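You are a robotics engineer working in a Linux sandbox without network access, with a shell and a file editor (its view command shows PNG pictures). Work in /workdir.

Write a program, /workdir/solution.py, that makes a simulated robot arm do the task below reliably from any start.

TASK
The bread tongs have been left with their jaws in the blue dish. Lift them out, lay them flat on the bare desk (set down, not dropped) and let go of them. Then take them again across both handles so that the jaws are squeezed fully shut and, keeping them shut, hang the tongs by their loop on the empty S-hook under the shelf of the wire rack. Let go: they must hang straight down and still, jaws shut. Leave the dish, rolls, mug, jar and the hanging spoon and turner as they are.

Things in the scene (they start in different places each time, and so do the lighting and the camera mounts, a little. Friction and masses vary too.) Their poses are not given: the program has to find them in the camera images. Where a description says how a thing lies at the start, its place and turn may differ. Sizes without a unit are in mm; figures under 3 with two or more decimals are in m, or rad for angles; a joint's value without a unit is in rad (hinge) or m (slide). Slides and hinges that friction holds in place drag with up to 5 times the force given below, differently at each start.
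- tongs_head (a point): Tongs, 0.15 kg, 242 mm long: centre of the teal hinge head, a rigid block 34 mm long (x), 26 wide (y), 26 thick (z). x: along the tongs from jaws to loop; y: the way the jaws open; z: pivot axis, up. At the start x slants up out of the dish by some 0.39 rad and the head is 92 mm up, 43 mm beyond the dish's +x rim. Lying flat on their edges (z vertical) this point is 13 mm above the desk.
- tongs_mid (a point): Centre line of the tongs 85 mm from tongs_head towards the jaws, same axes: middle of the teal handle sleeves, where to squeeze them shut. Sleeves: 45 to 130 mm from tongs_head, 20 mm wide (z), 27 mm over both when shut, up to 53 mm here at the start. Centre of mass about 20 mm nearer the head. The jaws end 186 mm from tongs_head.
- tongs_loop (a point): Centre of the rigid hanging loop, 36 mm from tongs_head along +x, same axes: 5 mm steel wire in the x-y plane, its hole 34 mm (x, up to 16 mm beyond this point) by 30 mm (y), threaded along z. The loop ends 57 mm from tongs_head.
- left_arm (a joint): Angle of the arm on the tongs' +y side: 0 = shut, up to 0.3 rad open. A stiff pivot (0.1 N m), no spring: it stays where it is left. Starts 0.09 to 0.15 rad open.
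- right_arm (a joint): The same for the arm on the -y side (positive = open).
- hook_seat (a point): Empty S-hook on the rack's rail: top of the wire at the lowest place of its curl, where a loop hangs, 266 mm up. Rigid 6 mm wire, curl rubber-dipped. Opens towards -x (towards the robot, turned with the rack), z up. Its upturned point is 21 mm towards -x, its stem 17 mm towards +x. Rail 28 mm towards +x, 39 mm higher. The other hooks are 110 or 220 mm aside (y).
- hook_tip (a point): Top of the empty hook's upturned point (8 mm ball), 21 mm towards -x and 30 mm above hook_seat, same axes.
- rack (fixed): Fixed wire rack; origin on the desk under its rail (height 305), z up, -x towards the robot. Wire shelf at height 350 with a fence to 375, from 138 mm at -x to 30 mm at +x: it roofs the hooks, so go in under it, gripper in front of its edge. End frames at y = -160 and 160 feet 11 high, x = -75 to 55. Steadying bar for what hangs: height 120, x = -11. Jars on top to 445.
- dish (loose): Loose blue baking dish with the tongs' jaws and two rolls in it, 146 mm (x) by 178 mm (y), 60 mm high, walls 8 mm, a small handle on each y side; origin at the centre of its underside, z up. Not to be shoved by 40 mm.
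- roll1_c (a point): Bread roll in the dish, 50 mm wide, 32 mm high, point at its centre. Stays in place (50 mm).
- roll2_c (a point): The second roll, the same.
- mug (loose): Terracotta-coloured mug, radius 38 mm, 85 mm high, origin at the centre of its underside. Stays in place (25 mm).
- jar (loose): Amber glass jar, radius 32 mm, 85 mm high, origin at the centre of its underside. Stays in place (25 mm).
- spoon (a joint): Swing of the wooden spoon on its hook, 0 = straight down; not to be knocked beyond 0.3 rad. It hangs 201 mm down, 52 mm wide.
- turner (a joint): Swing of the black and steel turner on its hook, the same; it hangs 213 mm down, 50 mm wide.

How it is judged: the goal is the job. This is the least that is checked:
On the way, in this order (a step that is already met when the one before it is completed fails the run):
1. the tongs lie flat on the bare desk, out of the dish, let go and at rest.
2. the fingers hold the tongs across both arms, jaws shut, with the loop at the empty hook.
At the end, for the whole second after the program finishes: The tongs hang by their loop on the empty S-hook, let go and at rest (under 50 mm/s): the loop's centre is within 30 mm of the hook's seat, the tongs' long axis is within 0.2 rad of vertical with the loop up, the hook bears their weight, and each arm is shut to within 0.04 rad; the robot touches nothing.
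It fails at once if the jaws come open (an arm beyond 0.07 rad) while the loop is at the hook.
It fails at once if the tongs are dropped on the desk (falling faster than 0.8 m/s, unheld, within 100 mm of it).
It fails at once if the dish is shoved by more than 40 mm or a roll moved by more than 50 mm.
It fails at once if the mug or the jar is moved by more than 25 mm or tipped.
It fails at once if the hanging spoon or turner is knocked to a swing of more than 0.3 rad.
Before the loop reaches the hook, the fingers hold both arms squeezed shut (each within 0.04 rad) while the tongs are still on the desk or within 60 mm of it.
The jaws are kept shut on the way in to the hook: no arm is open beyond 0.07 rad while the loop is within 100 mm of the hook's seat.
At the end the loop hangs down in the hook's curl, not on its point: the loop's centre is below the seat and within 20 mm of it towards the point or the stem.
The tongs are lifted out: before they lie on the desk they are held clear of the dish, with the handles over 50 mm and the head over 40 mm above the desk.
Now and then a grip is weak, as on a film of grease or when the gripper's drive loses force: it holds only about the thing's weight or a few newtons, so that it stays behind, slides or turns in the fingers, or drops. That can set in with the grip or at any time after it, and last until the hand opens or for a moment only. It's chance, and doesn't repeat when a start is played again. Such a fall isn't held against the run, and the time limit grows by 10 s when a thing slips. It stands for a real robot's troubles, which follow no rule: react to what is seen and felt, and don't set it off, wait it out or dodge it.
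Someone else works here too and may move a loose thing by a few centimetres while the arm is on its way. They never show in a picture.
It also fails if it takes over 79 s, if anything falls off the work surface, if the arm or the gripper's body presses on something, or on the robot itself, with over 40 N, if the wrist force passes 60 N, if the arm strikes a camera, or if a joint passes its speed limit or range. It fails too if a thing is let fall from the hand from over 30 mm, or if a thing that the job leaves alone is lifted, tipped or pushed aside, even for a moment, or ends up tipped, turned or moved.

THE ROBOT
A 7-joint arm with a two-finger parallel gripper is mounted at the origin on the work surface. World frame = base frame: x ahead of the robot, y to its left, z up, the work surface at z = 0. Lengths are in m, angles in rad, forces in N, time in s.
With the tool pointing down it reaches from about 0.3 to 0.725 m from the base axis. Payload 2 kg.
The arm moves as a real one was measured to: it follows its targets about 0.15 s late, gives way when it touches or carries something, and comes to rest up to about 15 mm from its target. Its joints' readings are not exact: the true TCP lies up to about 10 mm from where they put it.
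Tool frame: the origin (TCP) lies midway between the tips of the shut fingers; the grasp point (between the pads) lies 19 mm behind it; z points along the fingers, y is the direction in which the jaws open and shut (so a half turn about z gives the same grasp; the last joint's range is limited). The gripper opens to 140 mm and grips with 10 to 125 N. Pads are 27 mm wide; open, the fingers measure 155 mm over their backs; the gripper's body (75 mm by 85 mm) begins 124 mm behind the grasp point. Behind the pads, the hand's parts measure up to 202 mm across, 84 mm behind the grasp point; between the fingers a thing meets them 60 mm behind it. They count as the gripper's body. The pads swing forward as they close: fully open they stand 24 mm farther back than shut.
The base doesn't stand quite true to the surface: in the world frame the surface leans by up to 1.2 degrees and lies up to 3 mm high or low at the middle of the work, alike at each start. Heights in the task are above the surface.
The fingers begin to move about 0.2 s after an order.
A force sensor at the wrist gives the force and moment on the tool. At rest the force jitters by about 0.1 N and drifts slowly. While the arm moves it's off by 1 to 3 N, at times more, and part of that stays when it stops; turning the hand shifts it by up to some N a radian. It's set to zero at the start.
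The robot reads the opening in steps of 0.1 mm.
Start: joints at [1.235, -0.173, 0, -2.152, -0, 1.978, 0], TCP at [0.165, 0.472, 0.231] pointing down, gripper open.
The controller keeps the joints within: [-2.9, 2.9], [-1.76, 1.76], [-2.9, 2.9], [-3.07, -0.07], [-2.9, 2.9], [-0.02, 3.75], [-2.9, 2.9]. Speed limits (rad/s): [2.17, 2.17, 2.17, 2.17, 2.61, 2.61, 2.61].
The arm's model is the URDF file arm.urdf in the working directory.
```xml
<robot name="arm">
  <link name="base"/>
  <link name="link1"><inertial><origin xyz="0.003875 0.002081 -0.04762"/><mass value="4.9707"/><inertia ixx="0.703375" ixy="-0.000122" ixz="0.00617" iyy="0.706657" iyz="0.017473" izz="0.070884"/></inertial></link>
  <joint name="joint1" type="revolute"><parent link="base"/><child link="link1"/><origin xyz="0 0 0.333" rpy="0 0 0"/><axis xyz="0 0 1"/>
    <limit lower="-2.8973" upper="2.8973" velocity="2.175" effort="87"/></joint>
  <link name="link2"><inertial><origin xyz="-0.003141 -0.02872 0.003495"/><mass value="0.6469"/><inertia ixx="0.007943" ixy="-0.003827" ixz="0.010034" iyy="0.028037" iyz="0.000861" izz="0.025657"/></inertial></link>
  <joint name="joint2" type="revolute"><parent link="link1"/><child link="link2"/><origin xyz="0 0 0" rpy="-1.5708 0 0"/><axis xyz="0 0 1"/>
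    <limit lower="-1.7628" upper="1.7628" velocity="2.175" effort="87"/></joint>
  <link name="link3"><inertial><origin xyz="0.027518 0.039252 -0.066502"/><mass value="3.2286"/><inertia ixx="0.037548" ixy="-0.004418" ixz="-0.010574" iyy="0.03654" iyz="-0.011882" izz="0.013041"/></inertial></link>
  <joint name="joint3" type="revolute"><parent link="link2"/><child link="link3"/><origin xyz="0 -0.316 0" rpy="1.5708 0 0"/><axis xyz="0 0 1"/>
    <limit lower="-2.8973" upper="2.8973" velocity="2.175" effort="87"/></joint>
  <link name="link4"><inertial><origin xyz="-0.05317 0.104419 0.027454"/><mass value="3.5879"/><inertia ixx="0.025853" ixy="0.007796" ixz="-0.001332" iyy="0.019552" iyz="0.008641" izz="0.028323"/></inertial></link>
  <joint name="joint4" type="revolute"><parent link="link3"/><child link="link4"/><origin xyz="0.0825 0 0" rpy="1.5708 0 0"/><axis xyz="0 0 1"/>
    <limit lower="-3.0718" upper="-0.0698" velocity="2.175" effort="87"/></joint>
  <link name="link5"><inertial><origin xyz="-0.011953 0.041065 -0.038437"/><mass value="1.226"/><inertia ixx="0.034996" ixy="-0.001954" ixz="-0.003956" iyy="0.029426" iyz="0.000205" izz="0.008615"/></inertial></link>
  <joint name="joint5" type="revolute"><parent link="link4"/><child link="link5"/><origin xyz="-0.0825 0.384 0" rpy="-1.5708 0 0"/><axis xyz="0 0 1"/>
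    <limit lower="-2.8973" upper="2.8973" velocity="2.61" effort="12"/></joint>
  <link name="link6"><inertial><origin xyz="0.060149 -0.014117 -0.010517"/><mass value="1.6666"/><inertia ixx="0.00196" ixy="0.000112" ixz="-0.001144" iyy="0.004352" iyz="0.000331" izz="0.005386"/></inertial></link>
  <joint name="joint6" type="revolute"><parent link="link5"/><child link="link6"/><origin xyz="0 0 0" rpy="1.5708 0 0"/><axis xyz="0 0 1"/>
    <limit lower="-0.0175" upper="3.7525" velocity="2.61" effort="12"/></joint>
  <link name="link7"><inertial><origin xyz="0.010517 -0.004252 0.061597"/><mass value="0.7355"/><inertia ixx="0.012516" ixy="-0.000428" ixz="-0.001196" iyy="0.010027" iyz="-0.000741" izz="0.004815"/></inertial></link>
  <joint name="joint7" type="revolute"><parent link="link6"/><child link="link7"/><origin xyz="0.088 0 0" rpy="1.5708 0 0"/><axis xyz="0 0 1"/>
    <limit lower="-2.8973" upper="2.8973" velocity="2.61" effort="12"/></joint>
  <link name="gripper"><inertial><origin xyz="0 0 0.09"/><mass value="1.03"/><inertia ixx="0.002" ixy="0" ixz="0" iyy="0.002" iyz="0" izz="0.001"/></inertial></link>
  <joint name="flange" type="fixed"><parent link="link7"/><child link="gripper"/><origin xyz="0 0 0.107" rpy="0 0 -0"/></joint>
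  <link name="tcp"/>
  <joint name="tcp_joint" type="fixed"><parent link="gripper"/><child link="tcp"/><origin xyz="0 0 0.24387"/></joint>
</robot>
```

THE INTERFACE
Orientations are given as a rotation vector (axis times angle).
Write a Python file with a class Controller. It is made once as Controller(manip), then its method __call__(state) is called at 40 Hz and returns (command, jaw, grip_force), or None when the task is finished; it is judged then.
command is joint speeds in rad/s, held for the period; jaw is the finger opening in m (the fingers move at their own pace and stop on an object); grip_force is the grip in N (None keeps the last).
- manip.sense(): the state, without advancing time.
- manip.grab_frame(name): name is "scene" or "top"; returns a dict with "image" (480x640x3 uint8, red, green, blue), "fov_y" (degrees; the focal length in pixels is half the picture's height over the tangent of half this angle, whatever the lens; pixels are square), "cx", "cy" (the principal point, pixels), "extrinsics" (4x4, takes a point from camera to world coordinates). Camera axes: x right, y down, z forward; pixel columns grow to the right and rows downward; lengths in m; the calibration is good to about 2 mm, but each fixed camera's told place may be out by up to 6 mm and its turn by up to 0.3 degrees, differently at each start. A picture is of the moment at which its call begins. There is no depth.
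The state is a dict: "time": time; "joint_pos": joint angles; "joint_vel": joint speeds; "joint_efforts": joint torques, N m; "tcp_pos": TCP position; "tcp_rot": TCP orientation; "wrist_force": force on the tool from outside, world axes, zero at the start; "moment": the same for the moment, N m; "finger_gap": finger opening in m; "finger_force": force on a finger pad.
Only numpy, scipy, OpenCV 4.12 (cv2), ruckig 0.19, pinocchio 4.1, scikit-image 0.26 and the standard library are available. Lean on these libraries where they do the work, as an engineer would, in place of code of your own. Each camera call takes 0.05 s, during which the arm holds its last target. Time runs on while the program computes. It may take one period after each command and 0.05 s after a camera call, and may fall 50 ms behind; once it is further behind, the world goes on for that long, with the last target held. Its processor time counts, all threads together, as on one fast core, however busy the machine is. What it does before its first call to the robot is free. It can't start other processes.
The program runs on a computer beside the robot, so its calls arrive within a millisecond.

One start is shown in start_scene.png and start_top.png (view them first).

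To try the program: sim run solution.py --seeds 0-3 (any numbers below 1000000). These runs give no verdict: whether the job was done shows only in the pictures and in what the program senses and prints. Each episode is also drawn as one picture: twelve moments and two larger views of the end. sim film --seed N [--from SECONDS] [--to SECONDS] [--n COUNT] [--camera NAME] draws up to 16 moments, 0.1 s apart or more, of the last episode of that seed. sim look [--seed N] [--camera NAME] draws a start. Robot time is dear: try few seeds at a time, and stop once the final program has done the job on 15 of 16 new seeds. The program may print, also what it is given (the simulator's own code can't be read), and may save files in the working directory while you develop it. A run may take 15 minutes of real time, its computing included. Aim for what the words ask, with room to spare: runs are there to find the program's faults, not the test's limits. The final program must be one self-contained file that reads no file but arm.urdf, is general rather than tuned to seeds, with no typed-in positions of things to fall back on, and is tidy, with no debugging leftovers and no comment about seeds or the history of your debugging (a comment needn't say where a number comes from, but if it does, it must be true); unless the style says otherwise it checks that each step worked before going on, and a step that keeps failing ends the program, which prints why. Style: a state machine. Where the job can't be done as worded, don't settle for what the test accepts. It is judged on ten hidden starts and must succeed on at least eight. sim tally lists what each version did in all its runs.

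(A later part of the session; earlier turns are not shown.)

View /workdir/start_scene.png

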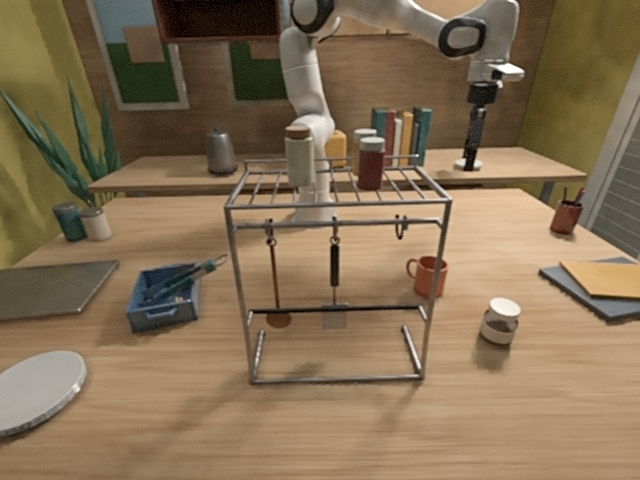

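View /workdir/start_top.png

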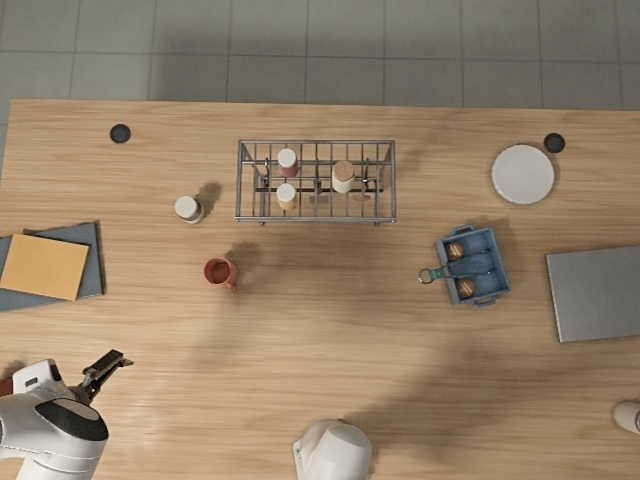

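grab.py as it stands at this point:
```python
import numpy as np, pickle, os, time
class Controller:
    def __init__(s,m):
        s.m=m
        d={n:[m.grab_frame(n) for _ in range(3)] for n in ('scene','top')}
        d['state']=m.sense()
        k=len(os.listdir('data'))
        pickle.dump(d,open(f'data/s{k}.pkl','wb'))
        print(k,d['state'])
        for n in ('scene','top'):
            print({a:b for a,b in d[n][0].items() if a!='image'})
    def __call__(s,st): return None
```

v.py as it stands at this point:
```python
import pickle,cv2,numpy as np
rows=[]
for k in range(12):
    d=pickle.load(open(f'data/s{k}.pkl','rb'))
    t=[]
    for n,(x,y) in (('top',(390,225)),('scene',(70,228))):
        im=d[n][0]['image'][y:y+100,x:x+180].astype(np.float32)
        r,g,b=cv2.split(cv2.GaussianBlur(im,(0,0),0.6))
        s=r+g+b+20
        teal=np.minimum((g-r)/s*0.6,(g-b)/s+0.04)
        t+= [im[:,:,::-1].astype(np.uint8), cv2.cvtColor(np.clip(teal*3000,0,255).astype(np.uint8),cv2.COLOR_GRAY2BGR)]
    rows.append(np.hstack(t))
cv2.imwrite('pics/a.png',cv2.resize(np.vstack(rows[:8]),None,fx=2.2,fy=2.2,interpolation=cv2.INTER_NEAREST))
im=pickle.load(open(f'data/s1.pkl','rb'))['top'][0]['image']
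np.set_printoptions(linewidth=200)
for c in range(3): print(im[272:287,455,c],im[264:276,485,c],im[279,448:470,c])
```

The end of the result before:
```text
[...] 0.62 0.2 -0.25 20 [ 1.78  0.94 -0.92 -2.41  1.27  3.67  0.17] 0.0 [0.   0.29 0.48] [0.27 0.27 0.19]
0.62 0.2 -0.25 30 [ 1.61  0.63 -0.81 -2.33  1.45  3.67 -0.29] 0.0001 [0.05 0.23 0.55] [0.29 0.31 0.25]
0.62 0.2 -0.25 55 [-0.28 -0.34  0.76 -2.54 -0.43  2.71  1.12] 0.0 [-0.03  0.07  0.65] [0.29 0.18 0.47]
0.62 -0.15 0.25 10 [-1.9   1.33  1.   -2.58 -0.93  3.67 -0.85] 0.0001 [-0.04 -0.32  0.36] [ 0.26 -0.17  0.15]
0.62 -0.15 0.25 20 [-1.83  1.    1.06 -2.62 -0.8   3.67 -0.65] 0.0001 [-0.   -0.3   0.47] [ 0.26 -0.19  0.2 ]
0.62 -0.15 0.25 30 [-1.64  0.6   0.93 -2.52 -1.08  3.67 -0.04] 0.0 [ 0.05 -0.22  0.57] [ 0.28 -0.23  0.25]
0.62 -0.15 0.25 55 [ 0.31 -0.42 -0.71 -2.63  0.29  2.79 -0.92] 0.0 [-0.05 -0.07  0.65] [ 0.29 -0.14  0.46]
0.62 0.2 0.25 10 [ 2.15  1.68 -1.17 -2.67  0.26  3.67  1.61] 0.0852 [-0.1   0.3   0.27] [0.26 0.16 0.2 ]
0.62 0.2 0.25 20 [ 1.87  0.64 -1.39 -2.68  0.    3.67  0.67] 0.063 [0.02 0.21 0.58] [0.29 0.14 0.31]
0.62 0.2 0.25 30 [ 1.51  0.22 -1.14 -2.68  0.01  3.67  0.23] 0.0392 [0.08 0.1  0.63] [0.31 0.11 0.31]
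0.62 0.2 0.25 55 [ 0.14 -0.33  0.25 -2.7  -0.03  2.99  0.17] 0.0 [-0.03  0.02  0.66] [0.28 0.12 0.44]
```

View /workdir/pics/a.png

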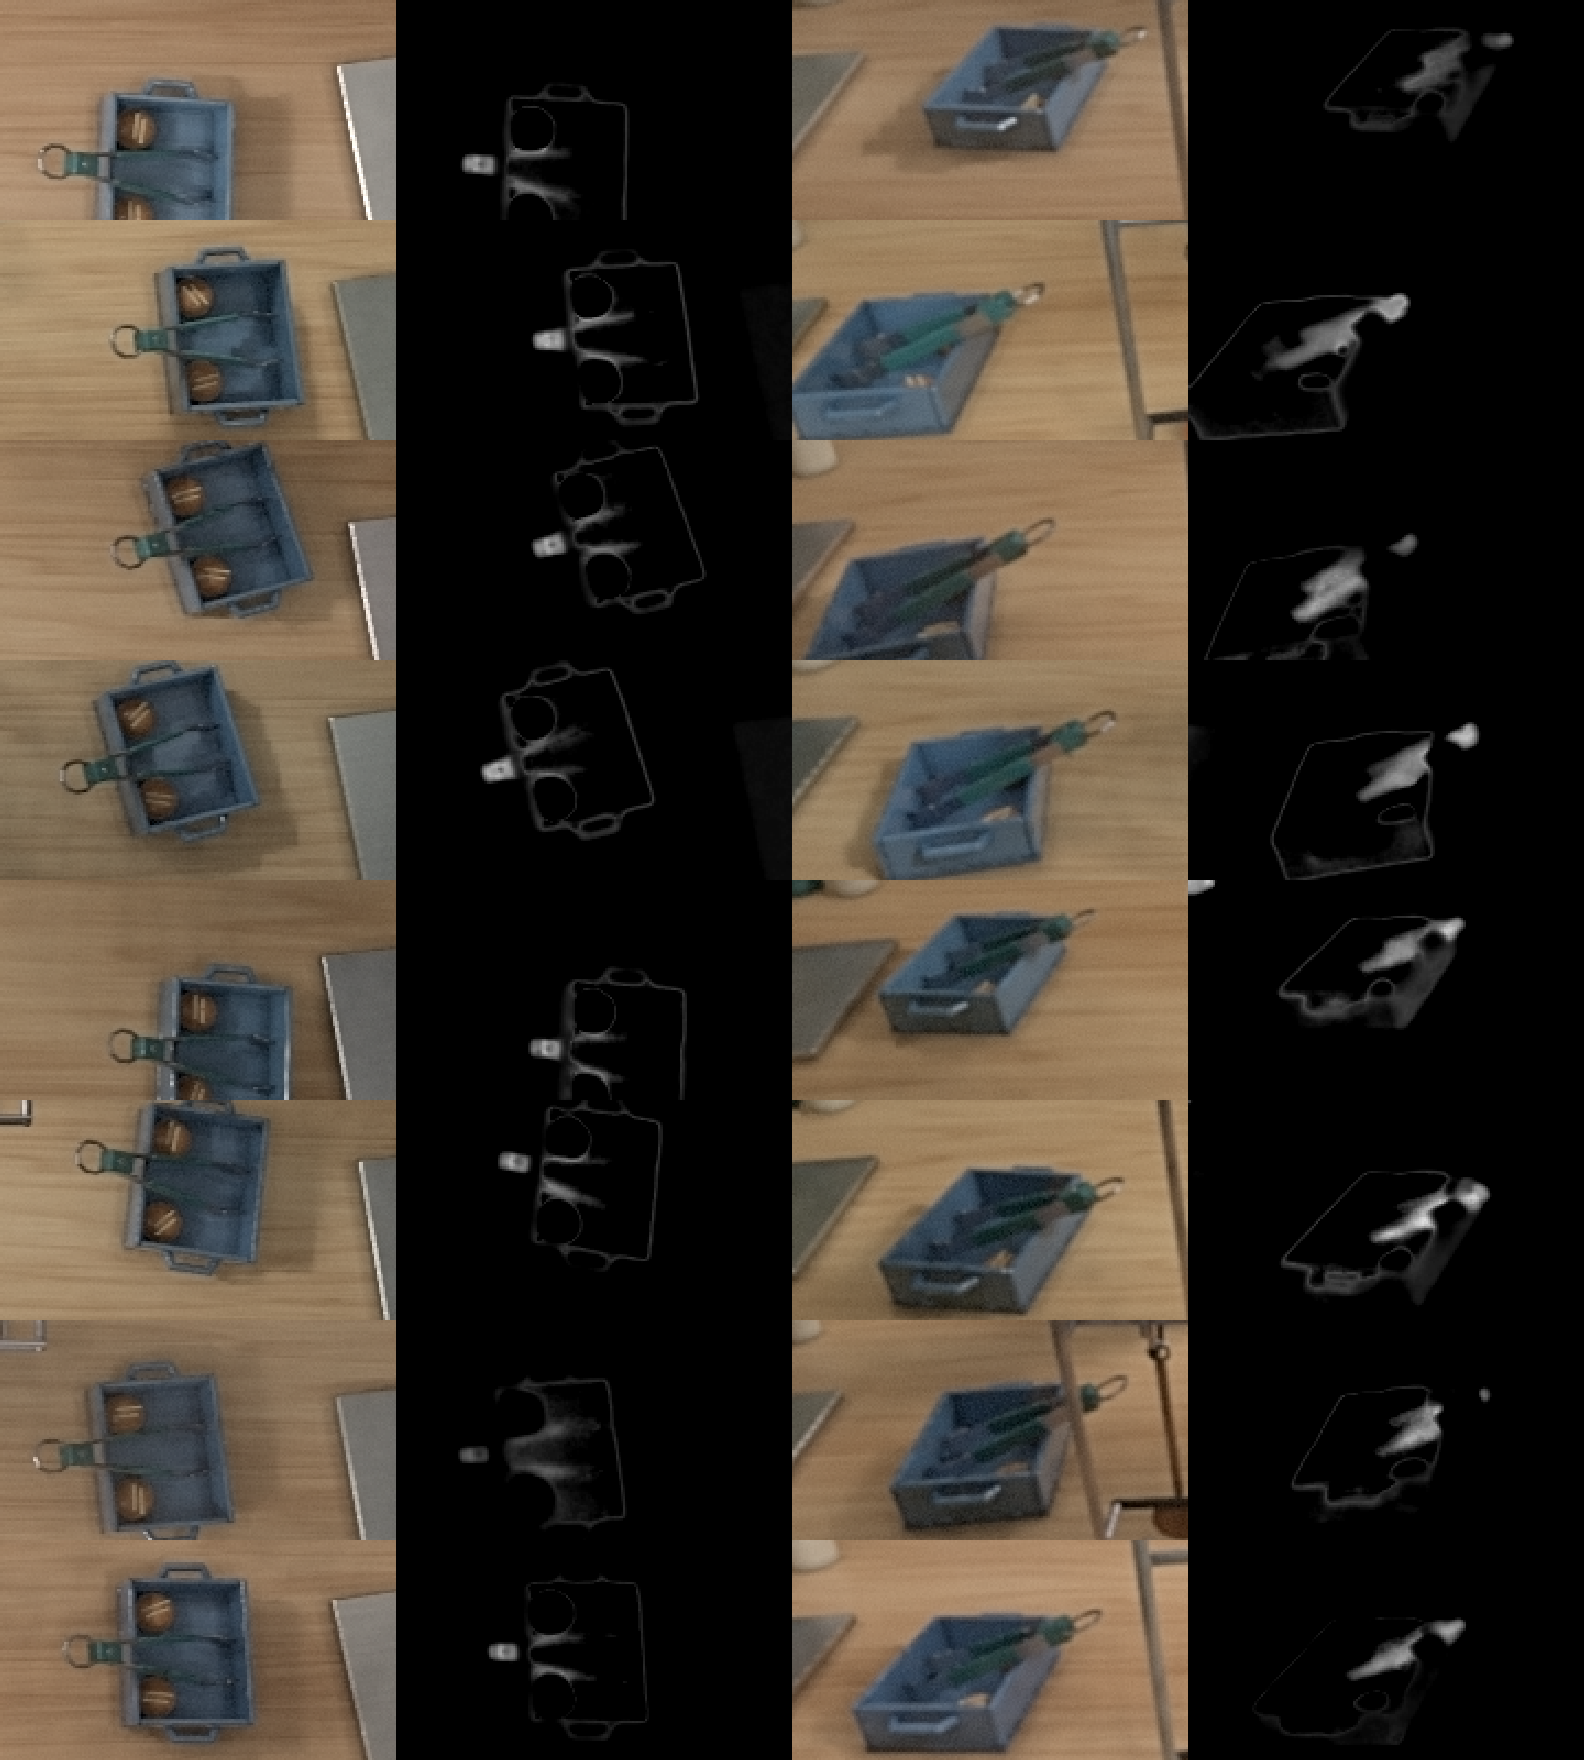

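```bash
cd /workdir; cat > rk.py <<'E'
import pickle,cv2,numpy as np,time
from scipy.spatial.transform import Rotation as Rot
from scipy.optimize import least_squares
from scipy.ndimage import map_coordinates
np.set_printoptions(precision=4,suppress=True,linewidth=200)
def pose(r=(0,0,0),p=(0,0,0)):
    T=np.eye(4);T[:3,:3]=cv2.Rodrigues(np.array(r,float))[0];T[:3,3]=p;return T
def apply(T,P): return P@T[:3,:3].T+T[:3,3]
class View:
    def __init__(s,fr):
        s.rgb=np.mean([f['image'] for f in fr],0).astype(np.float32);f=fr[0]
        s.grey=cv2.cvtColor(s.rgb,cv2.COLOR_RGB2GRAY)
        s.f=240/np.tan(np.radians(f['fov_y'])/2);s.c=np.array([f['cx'],f['cy']]);s.T=np.array(f['extrinsics'])
    def project(s,P,T=None):
        T=s.T if T is None else T
        C=(P-T[:3,3])@T[:3,:3];return C[...,:2]/C[...,2:]*s.f+s.c,C[...,2]
def samp(im,uv):
    uv=uv.astype(np.float32);sh=uv.shape[:-1];uv=uv.reshape(sh[0],-1,2)
    return cv2.remap(im,uv[...,0],uv[...,1],cv2.INTER_LINEAR,borderMode=cv2.BORDER_REPLICATE).reshape(sh+im.shape[2:])
def wires(g):
    xb,xf,zs,zr,xp,zb,xs,zq,yy,zf=g
    W=[]
    W+=[((xb,-yy,zs),(xb,yy,zs),.004),((xf,-yy,zs),(xf,yy,zs),.004),((xf,-yy,zf),(xf,yy,zf),.003),((0,-yy,zr),(0,yy,zr),.004),((xs,-yy,zq),(xs,yy,zq),.004),((xp,-yy,zb),(xp,yy,zb),.004)]
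    for y in(-yy,yy): W+=[((xf,y,zs),(xb,y,zs),.004),((xp,y,.01),(xp,y,zs),.005),((-.075,y,.0055),(.055,y,.0055),.0055)]
    for y in np.arange(-4,5)*.2*yy: W+=[((xf,y,zs),(xb,y,zs),.002)]
    return W
G0=np.array([.03,-.138,.35,.305,.03,.0055,-.011,.12,.16,.375])
NS=[max(2,int(np.linalg.norm(np.subtract(a,b))/.012)) for a,b,r in wires(G0)]
def samples(g):
    P=[];D=[];R=[]
    for (a,b,r),n in zip(wires(g),NS):
        a=np.array(a);b=np.array(b);t=(np.arange(n)+.5)/n
        P.append(a+t[:,None]*(b-a));D.append(np.tile((b-a)/np.linalg.norm(b-a),(n,1)));R+=[r]*n
    return np.vstack(P),np.vstack(D),np.array(R)
def coarse(v):
    g=v.grey.astype(np.uint8);w=np.minimum(cv2.absdiff(g,cv2.medianBlur(g,13)),30).astype(np.float32)
    st=.003;xs=np.arange(.3,.95,st);ys=np.arange(-.5,.5,st)
    P=np.stack(np.broadcast_arrays(xs[:,None],ys[None],.35),-1)
    m=cv2.GaussianBlur(samp(w,v.project(P)[0]),(0,0),1)
    best=(-1,)
    for yaw in np.arange(-.6,.6,.025):
        t=np.zeros((141,141),np.float32)
        for a,b,r in wires(G0):
            if a[2]==b[2]==.35:
                q=apply(pose((0,0,yaw)),np.array([a,b]))[:,1::-1]/st+70
                cv2.line(t,*map(tuple,np.round(q*16).astype(int).tolist()),r*250,1,cv2.LINE_8,4)
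        t=cv2.GaussianBlur(t,(0,0),1);t-=cv2.GaussianBlur(t,(0,0),4)
        _,s,_,l=cv2.minMaxLoc(cv2.matchTemplate(m,t/np.linalg.norm(t),cv2.TM_CCORR))
        if s>best[0]: best=(s,xs[l[1]+70],ys[l[0]+70],yaw)
    return best
def match(v,Tc,P,D,R,rng):
    uv,z=v.project(P,Tc);t=v.project(P+D*.002,Tc)[0]-uv;t/=np.linalg.norm(t,axis=1)[:,None];n=t[:,::-1]*[1,-1]
    h=R*v.f/z;s=np.arange(-rng,rng+.01,.25)
    def I(o): return sum(samp(v.grey,uv[:,None]+n[:,None]*(s[None]+o[:,None])[...,None]+t[:,None]*k) for k in(-1,0,1))/3
    h=np.maximum(h,.9)
    a=np.abs(I(h+.7)-I(h-.7));b=np.abs(I(-h+.7)-I(-h-.7))
    sc=np.sqrt(a*b)*np.exp(-.5*(s/rng)**2);k=sc.argmax(1);w=np.clip(sc.max(1)/15,0,1)*(k>0)*(k<len(s)-1)
    return uv+n*s[k][:,None],n,w
def unpack(x,T0,V): return T0@pose(x[:3],x[3:6]),[v.T@pose(x[6+6*i:9+6*i],x[9+6*i:12+6*i]) for i,v in enumerate(V)]
SIG=np.r_[.012,.012,1,1,1,.006,([.003]*3+[.0035]*3)*2]
def fit(V,g=G0):
    b=coarse(V[0]);T0=pose((0,0,b[3]),(b[1],b[2],0));P,D,R=samples(g);x=np.zeros(18)
    for rng in (9,6,3,2):
        T,C=unpack(x,T0,V);M=[match(v,c,apply(T,P),D@T[:3,:3].T,R,rng if i else min(rng,4)) for i,(v,c) in enumerate(zip(V,C))]
        def res(x):
            T,C=unpack(x,T0,V);Q=apply(T,P)
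            return np.concatenate([((v.project(Q,c)[0]-m[0])*m[1]).sum(1)*m[2] for v,c,m in zip(V,C,M)]+[x/SIG])
        def loss(z):
            c=(rng/4)**2;r=np.array([c*np.log1p(z/c),1/(1+z/c),0*z]);r[0,-18:]=z[-18:];r[1,-18:]=1;return r
        r=least_squares(res,x,loss=loss,x_scale=.003,max_nfev=8);x=r.x
    return b,x,T0,M,r.fun
if __name__=='__main__':
    ims=[];A=[]
    for k in range(12):
        d=pickle.load(open(f'data/s{k}.pkl','rb'));V=[View(d[n]) for n in('top','scene')]
        t=time.process_time();b,x,T0,M,f=fit(V);T,C=unpack(x,T0,V);A.append((V,x,T0,M))
        print(k,np.array(b),T[:3,3],T[:3,2],x[6:]*1e3,np.median(np.abs(f)).round(2),round(time.process_time()-t,2))
        if k in(0,3,11):
          row=[]
          for v,c in zip(V,C):
            im=cv2.resize(v.rgb[:,:,::-1].astype(np.uint8),None,fx=3,fy=3,interpolation=cv2.INTER_CUBIC)
            uv=v.project(apply(T,samples(G0)[0]),c)[0]
            for p in uv: cv2.circle(im,tuple(np.round(p*3+1).astype(int).tolist()),1,(0,0,255),-1)
            for y in(-.11,0,.11):
              for p in v.project(apply(T,np.array([[-.028,y,.266],[-.049,y,.296]])),c)[0]: cv2.circle(im,tuple(np.round(p*3+1).astype(int).tolist()),1,(0,255,0),-1)
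            m=(uv.mean(0)*3).astype(int)+[0,60*(v is V[1])];row.append(cv2.getRectSubPix(im,(900 if v is V[1] else 600,760),m.tolist()))
          ims.append(np.hstack(row))
    cv2.imwrite('pics/a.png',np.vstack(ims[1:]))
    def res(p):
        P=samples(p[:10])[0];o=[(p[:10]-G0)/np.array([.01,.01,.0001,.01,.01,.01,.01,.01,.0001,.01])]
        for k,(V,_,T0,M) in enumerate(A):
            x=p[12+18*k:30+18*k];T,C=unpack(x,T0,V);Q=apply(T,P)
            for i,(v,c,m) in enumerate(zip(V,C,M)):
                u=v.project(Q,c)[0]-v.c;u=u*(1+p[10+i]*(u**2).sum(1,keepdims=True)/v.f**2)+v.c
                e=((u-m[0])*m[1]).sum(1)*m[2];o.append(np.sign(e)*.5*np.sqrt(np.log1p(e*e/.25)))
            o.append(x/SIG)
        return np.concatenate(o)
    r=least_squares(res,np.r_[G0,0,0,np.concatenate([a[1] for a in A])],x_scale=.003,max_nfev=15);print(r.x[:12],r.x[12:].reshape(-1,18).mean(0)*1e3)
E
OMP_NUM_THREADS=1 python rk.py
```

View /workdir/pics/a.png

```text
0 [277.4944   0.678    0.07    -0.125 ] [0.6696 0.0667 0.0026] [0.0164 0.0103 0.9998] [ 0.0611 -2.5963 -0.8361  2.3945  2.1512 -1.8416 -0.8025  0.6105  4.0461  2.4254  3.249  -0.8157] 0.25 0.36
1 [311.6089   0.657    0.043    0.1   ] [ 0.6557  0.0389 -0.0042] [ 0.0162 -0.0008  0.9999] [ 1.0052  3.5029 -0.0511  2.3613 -2.7623  0.2683 -1.2116  1.7014 -1.4735  2.2074 -2.4649  1.9593] 0.29 0.38
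2 [319.1828   0.66     0.097   -0.025 ] [ 0.6581  0.0997 -0.0014] [0.0131 0.005  0.9999] [ 2.145  -2.558  -1.3815  0.5032 -0.888  -4.3773 -1.3147  0.8004  2.9628  0.5917  3.4249  2.0378] 0.25 0.44
3 [332.2245   0.699    0.13     0.05  ] [ 0.6947  0.1278 -0.002 ] [0.0182 0.0086 0.9998] [ 1.0969 -2.4131 -0.3445  1.071  -0.9262 -0.6525 -0.827  -0.0127  2.682   1.0415 -0.2988  0.7852] 0.25 0.35
4 [363.566   0.69    0.082   0.05 ] [ 0.6795  0.0832 -0.0009] [ 0.0128 -0.0012  0.9999] [-2.0433 -1.0693  0.3316  0.1505  2.6961  1.5431 -0.1806 -0.631   1.0627  0.2123 -0.7553 -3.2209] 0.23 0.4
5 [372.099   0.639   0.043   0.025] [0.6335 0.0438 0.0005] [0.0129 0.0071 0.9999] [ 0.6736 -1.5191 -1.1548 -1.6545  0.7014  1.7738  1.1494  0.3597  0.1472 -1.6521 -1.1541 -1.3123] 0.25 0.29
6 [208.9062   0.657    0.001    0.    ] [0.6544 0.0019 0.0024] [0.0134 0.0048 0.9999] [ 1.638  -2.6976  1.7492  1.1083 -1.5415  2.1682  0.3146 -2.2956  2.4591  0.9928 -1.9132  1.0884] 0.3 0.24
7 [375.4936   0.681    0.064    0.15  ] [ 0.6711  0.0642 -0.0007] [0.0137 0.0036 0.9999] [-1.4662 -1.6445 -0.0887  1.5879  4.1594 -0.6841  0.3023  0.0182  2.632   1.6012  1.7656 -3.8302] 0.23 0.26
8 [293.2262   0.693    0.094    0.125 ] [ 0.6912  0.0969 -0.0027] [0.012  0.0078 0.9999] [ 1.3298 -2.7468 -0.6183 -0.789  -0.6727  0.5423  0.6046 -0.2198  1.7109 -0.8311 -1.5418  0.0404] 0.22 0.26
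9 [269.8812   0.714    0.022   -0.175 ] [0.7087 0.0225 0.0002] [0.0173 0.0077 0.9998] [ 1.4847 -0.6244 -0.296  -0.6098 -0.2051  0.1351  0.3142  0.1193 -0.1898 -0.6275 -0.1049  0.1429] 0.23 0.27
10 [295.3068   0.693    0.058   -0.1   ] [0.6893 0.062  0.0004] [0.0126 0.0116 0.9999] [ 3.3162 -4.5113 -2.2521 -0.3639  0.659  -0.7015  2.3316  0.4379  4.3033 -0.3261  1.0301 -0.2603] 0.21 0.41
11 [298.6351   0.696   -0.017   -0.3   ] [ 0.6953 -0.0177 -0.0023] [0.0157 0.002  0.9999] [ 1.7742  1.1997 -0.162   0.7603 -0.9395 -1.2467 -0.2025  0.7763 -0.5434  0.7805  0.1565  0.9313] 0.21 0.39
[ 0.0303 -0.138   0.35    0.305   0.0304  0.005  -0.0116  0.1204  0.16    0.3736 -0.0085 -0.0033] [-5.5452 13.2003 -1.3623 -3.8497  0.3392 -0.5508  1.1233 -1.4069 -0.4781  0.5259  0.0232 -0.3723  0.1198  0.193   1.6077  0.5111  0.2022  0.0252]
```

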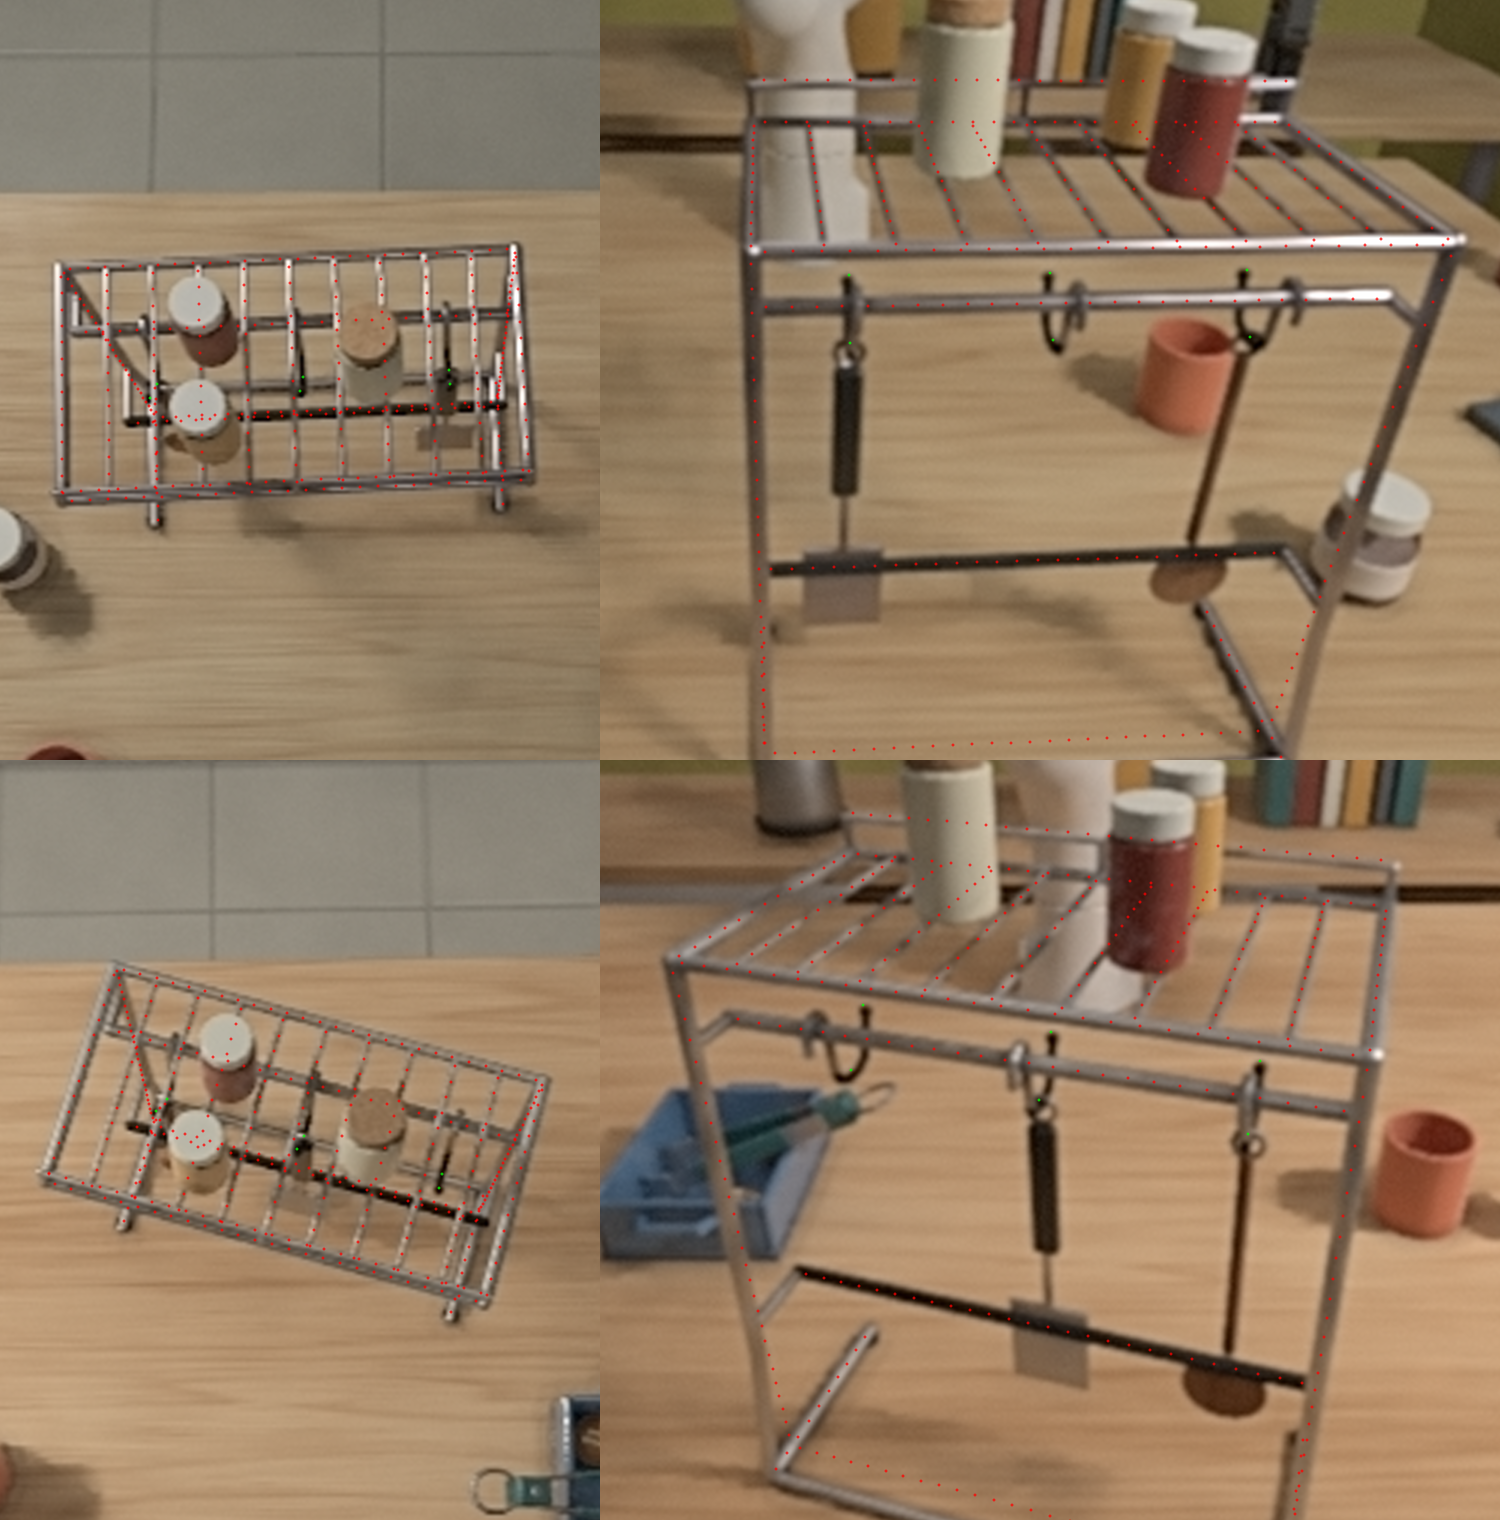

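```bash
cd /workdir; sed -i 's/((xp,y,.01),(xp,y,zs),.005)/((xp,y,.0055),(xb,y,zs),.005)/; s/G0=np.array(\[.03,-.138,.35,.305,.03,/G0=np.array([.03,-.138,.35,.305,.055,/' rk.py;OMP_NUM_THREADS=1 python rk.py | cut -c1-220; sed -i "s/np.array(\[f\['cx'\],f\['cy'\]\])/np.array([f['cx'],f['cy']])-.5/" rk.py;  OMP_NUM_THREADS=1 python rk.py | tail -3
```

```text
0 [277.4944   0.678    0.07    -0.125 ] [0.669  0.0673 0.0023] [0.0147 0.0067 0.9999] [-0.4806 -0.8181 -0.6861  1.4767  2.7033 -1.5902 -0.6908  0.8372  1.8151  1.5203  3.1504 -1.4842] 0.27 0.41
1 [311.6089   0.657    0.043    0.1   ] [ 0.6525  0.039  -0.0019] [0.0172 0.0007 0.9999] [ 0.5941  2.4164 -0.9625  2.6593 -1.8632  3.8302  0.3168  2.3139  0.0488  2.5307 -4.848   0.3487] 0.3 0.44
2 [319.1828   0.66     0.097   -0.025 ] [ 0.6565  0.0996 -0.0008] [0.0149 0.0079 0.9999] [ 2.3877 -3.3176 -2.6969  0.5717 -0.0682 -3.4447 -0.2284  1.8594  4.0388  0.6689  2.9874  1.0646] 0.29 0.44
3 [332.2245   0.699    0.13     0.05  ] [ 0.6923  0.1267 -0.0016] [0.0173 0.0095 0.9998] [-0.1137  0.3478 -1.5709 -0.5136 -0.6384  0.8424 -1.0511  1.7957 -0.7863 -0.4904 -1.5026  0.0123] 0.33 0.37
4 [363.566   0.69    0.082   0.05 ] [0.6776 0.0834 0.001 ] [0.0147 0.0024 0.9999] [-1.6243 -2.2959 -1.3837  0.4133  3.375   3.9191  1.4869  0.704   2.8906  0.5143 -2.1802 -4.3712] 0.25 0.4
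5 [372.099   0.639   0.043   0.025] [0.6319 0.0444 0.0015] [0.0136 0.0076 0.9999] [ 0.4472 -2.3213 -1.9346 -1.4039  1.1803  3.3974  1.8548  0.8404  1.3506 -1.4084 -2.1852 -2.2029] 0.29 0.44
6 [208.9062   0.657    0.001    0.    ] [0.6522 0.0025 0.0033] [ 0.0143 -0.0015  0.9999] [ 1.4241  0.7578  1.4126 -0.5619 -0.6385  3.9374  1.6408 -1.2172 -1.5214 -0.6203 -2.8867 -0.3519] 0.3 0.4
7 [375.4936   0.681    0.064    0.15  ] [ 0.6692  0.0642 -0.0001] [0.0142 0.0059 0.9999] [-1.7921 -1.6471 -2.4294  1.2886  4.8611  0.6553  0.9833  2.2297  3.0222  1.3116  0.9064 -4.8206] 0.26 0.43
8 [293.2262   0.693    0.094    0.125 ] [ 0.6917  0.0952 -0.002 ] [0.0098 0.0119 0.9999] [ 2.1687 -0.7934 -2.788  -1.8918 -0.0436  0.7364  2.1392  2.2608 -0.5284 -1.9001 -1.3158 -0.562 ] 0.34 0.42
9 [269.8812   0.714    0.022   -0.175 ] [ 0.7082  0.0223 -0.0007] [0.0138 0.0095 0.9999] [-0.5882 -1.4655  0.2392 -0.3272 -0.4606  0.4425 -1.5696 -0.4091  0.4311 -0.3872 -0.742   0.1633] 0.21 0.25
10 [295.3068   0.693    0.058   -0.1   ] [ 0.6872  0.0633 -0.0008] [0.0125 0.0066 0.9999] [ 1.2441 -3.0582 -2.2546 -1.2316  0.8409 -0.3974  0.778   0.7837  2.4427 -1.1801  0.5171 -0.8026] 0.25 0.25
11 [298.6351   0.696   -0.017   -0.3   ] [ 0.6938 -0.0177 -0.0018] [0.0167 0.0042 0.9999] [ 1.4734 -0.6767  0.3947  1.6927 -0.5606 -0.2722  0.1248 -0.1586  1.6338  1.6982 -0.4984  0.2951] 0.23 0.24
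[ 0.0298 -0.1376  0.35    0.3047  0.0551 -0.0002 -0.0113  0.119   0.16    0.3734  0.0367 -0.0103] [-6.1033 13.9625  0.763  -6.228   0.232  -0.9472 -0.6098 -1.1587 -0.8806  0.282  -0.1244  0.4159 -1.3065  0.6809  1.209   
10 [308.7139   0.69     0.058   -0.1   ] [ 0.6862  0.0638 -0.0007] [0.0143 0.004  0.9999] [ 2.1133 -2.9118 -1.9662 -2.095   0.8323  0.1388  1.8126  0.3341  1.6945 -2.04    0.0694 -1.0515] 0.25 0.24
11 [297.4577   0.696   -0.017   -0.3   ] [ 0.6941 -0.0176 -0.0019] [0.0159 0.002  0.9999] [ 2.0715  0.325   0.2845  0.3922 -0.9459  0.0561  0.6528 -0.0327 -0.1946  0.3959 -0.9602  0.5341] 0.23 0.24
[ 0.0298 -0.1375  0.35    0.3047  0.0546 -0.0004 -0.0114  0.1188  0.16    0.3735  0.043  -0.0105] [-5.0768 13.4445  0.7587 -5.0229  0.9583 -1.3274 -0.2666 -1.3259 -0.8244 -0.4443 -0.5467  0.6071 -1.0764  0.3698  0.8176 -0.4882 -1.1352  0.0525]
```

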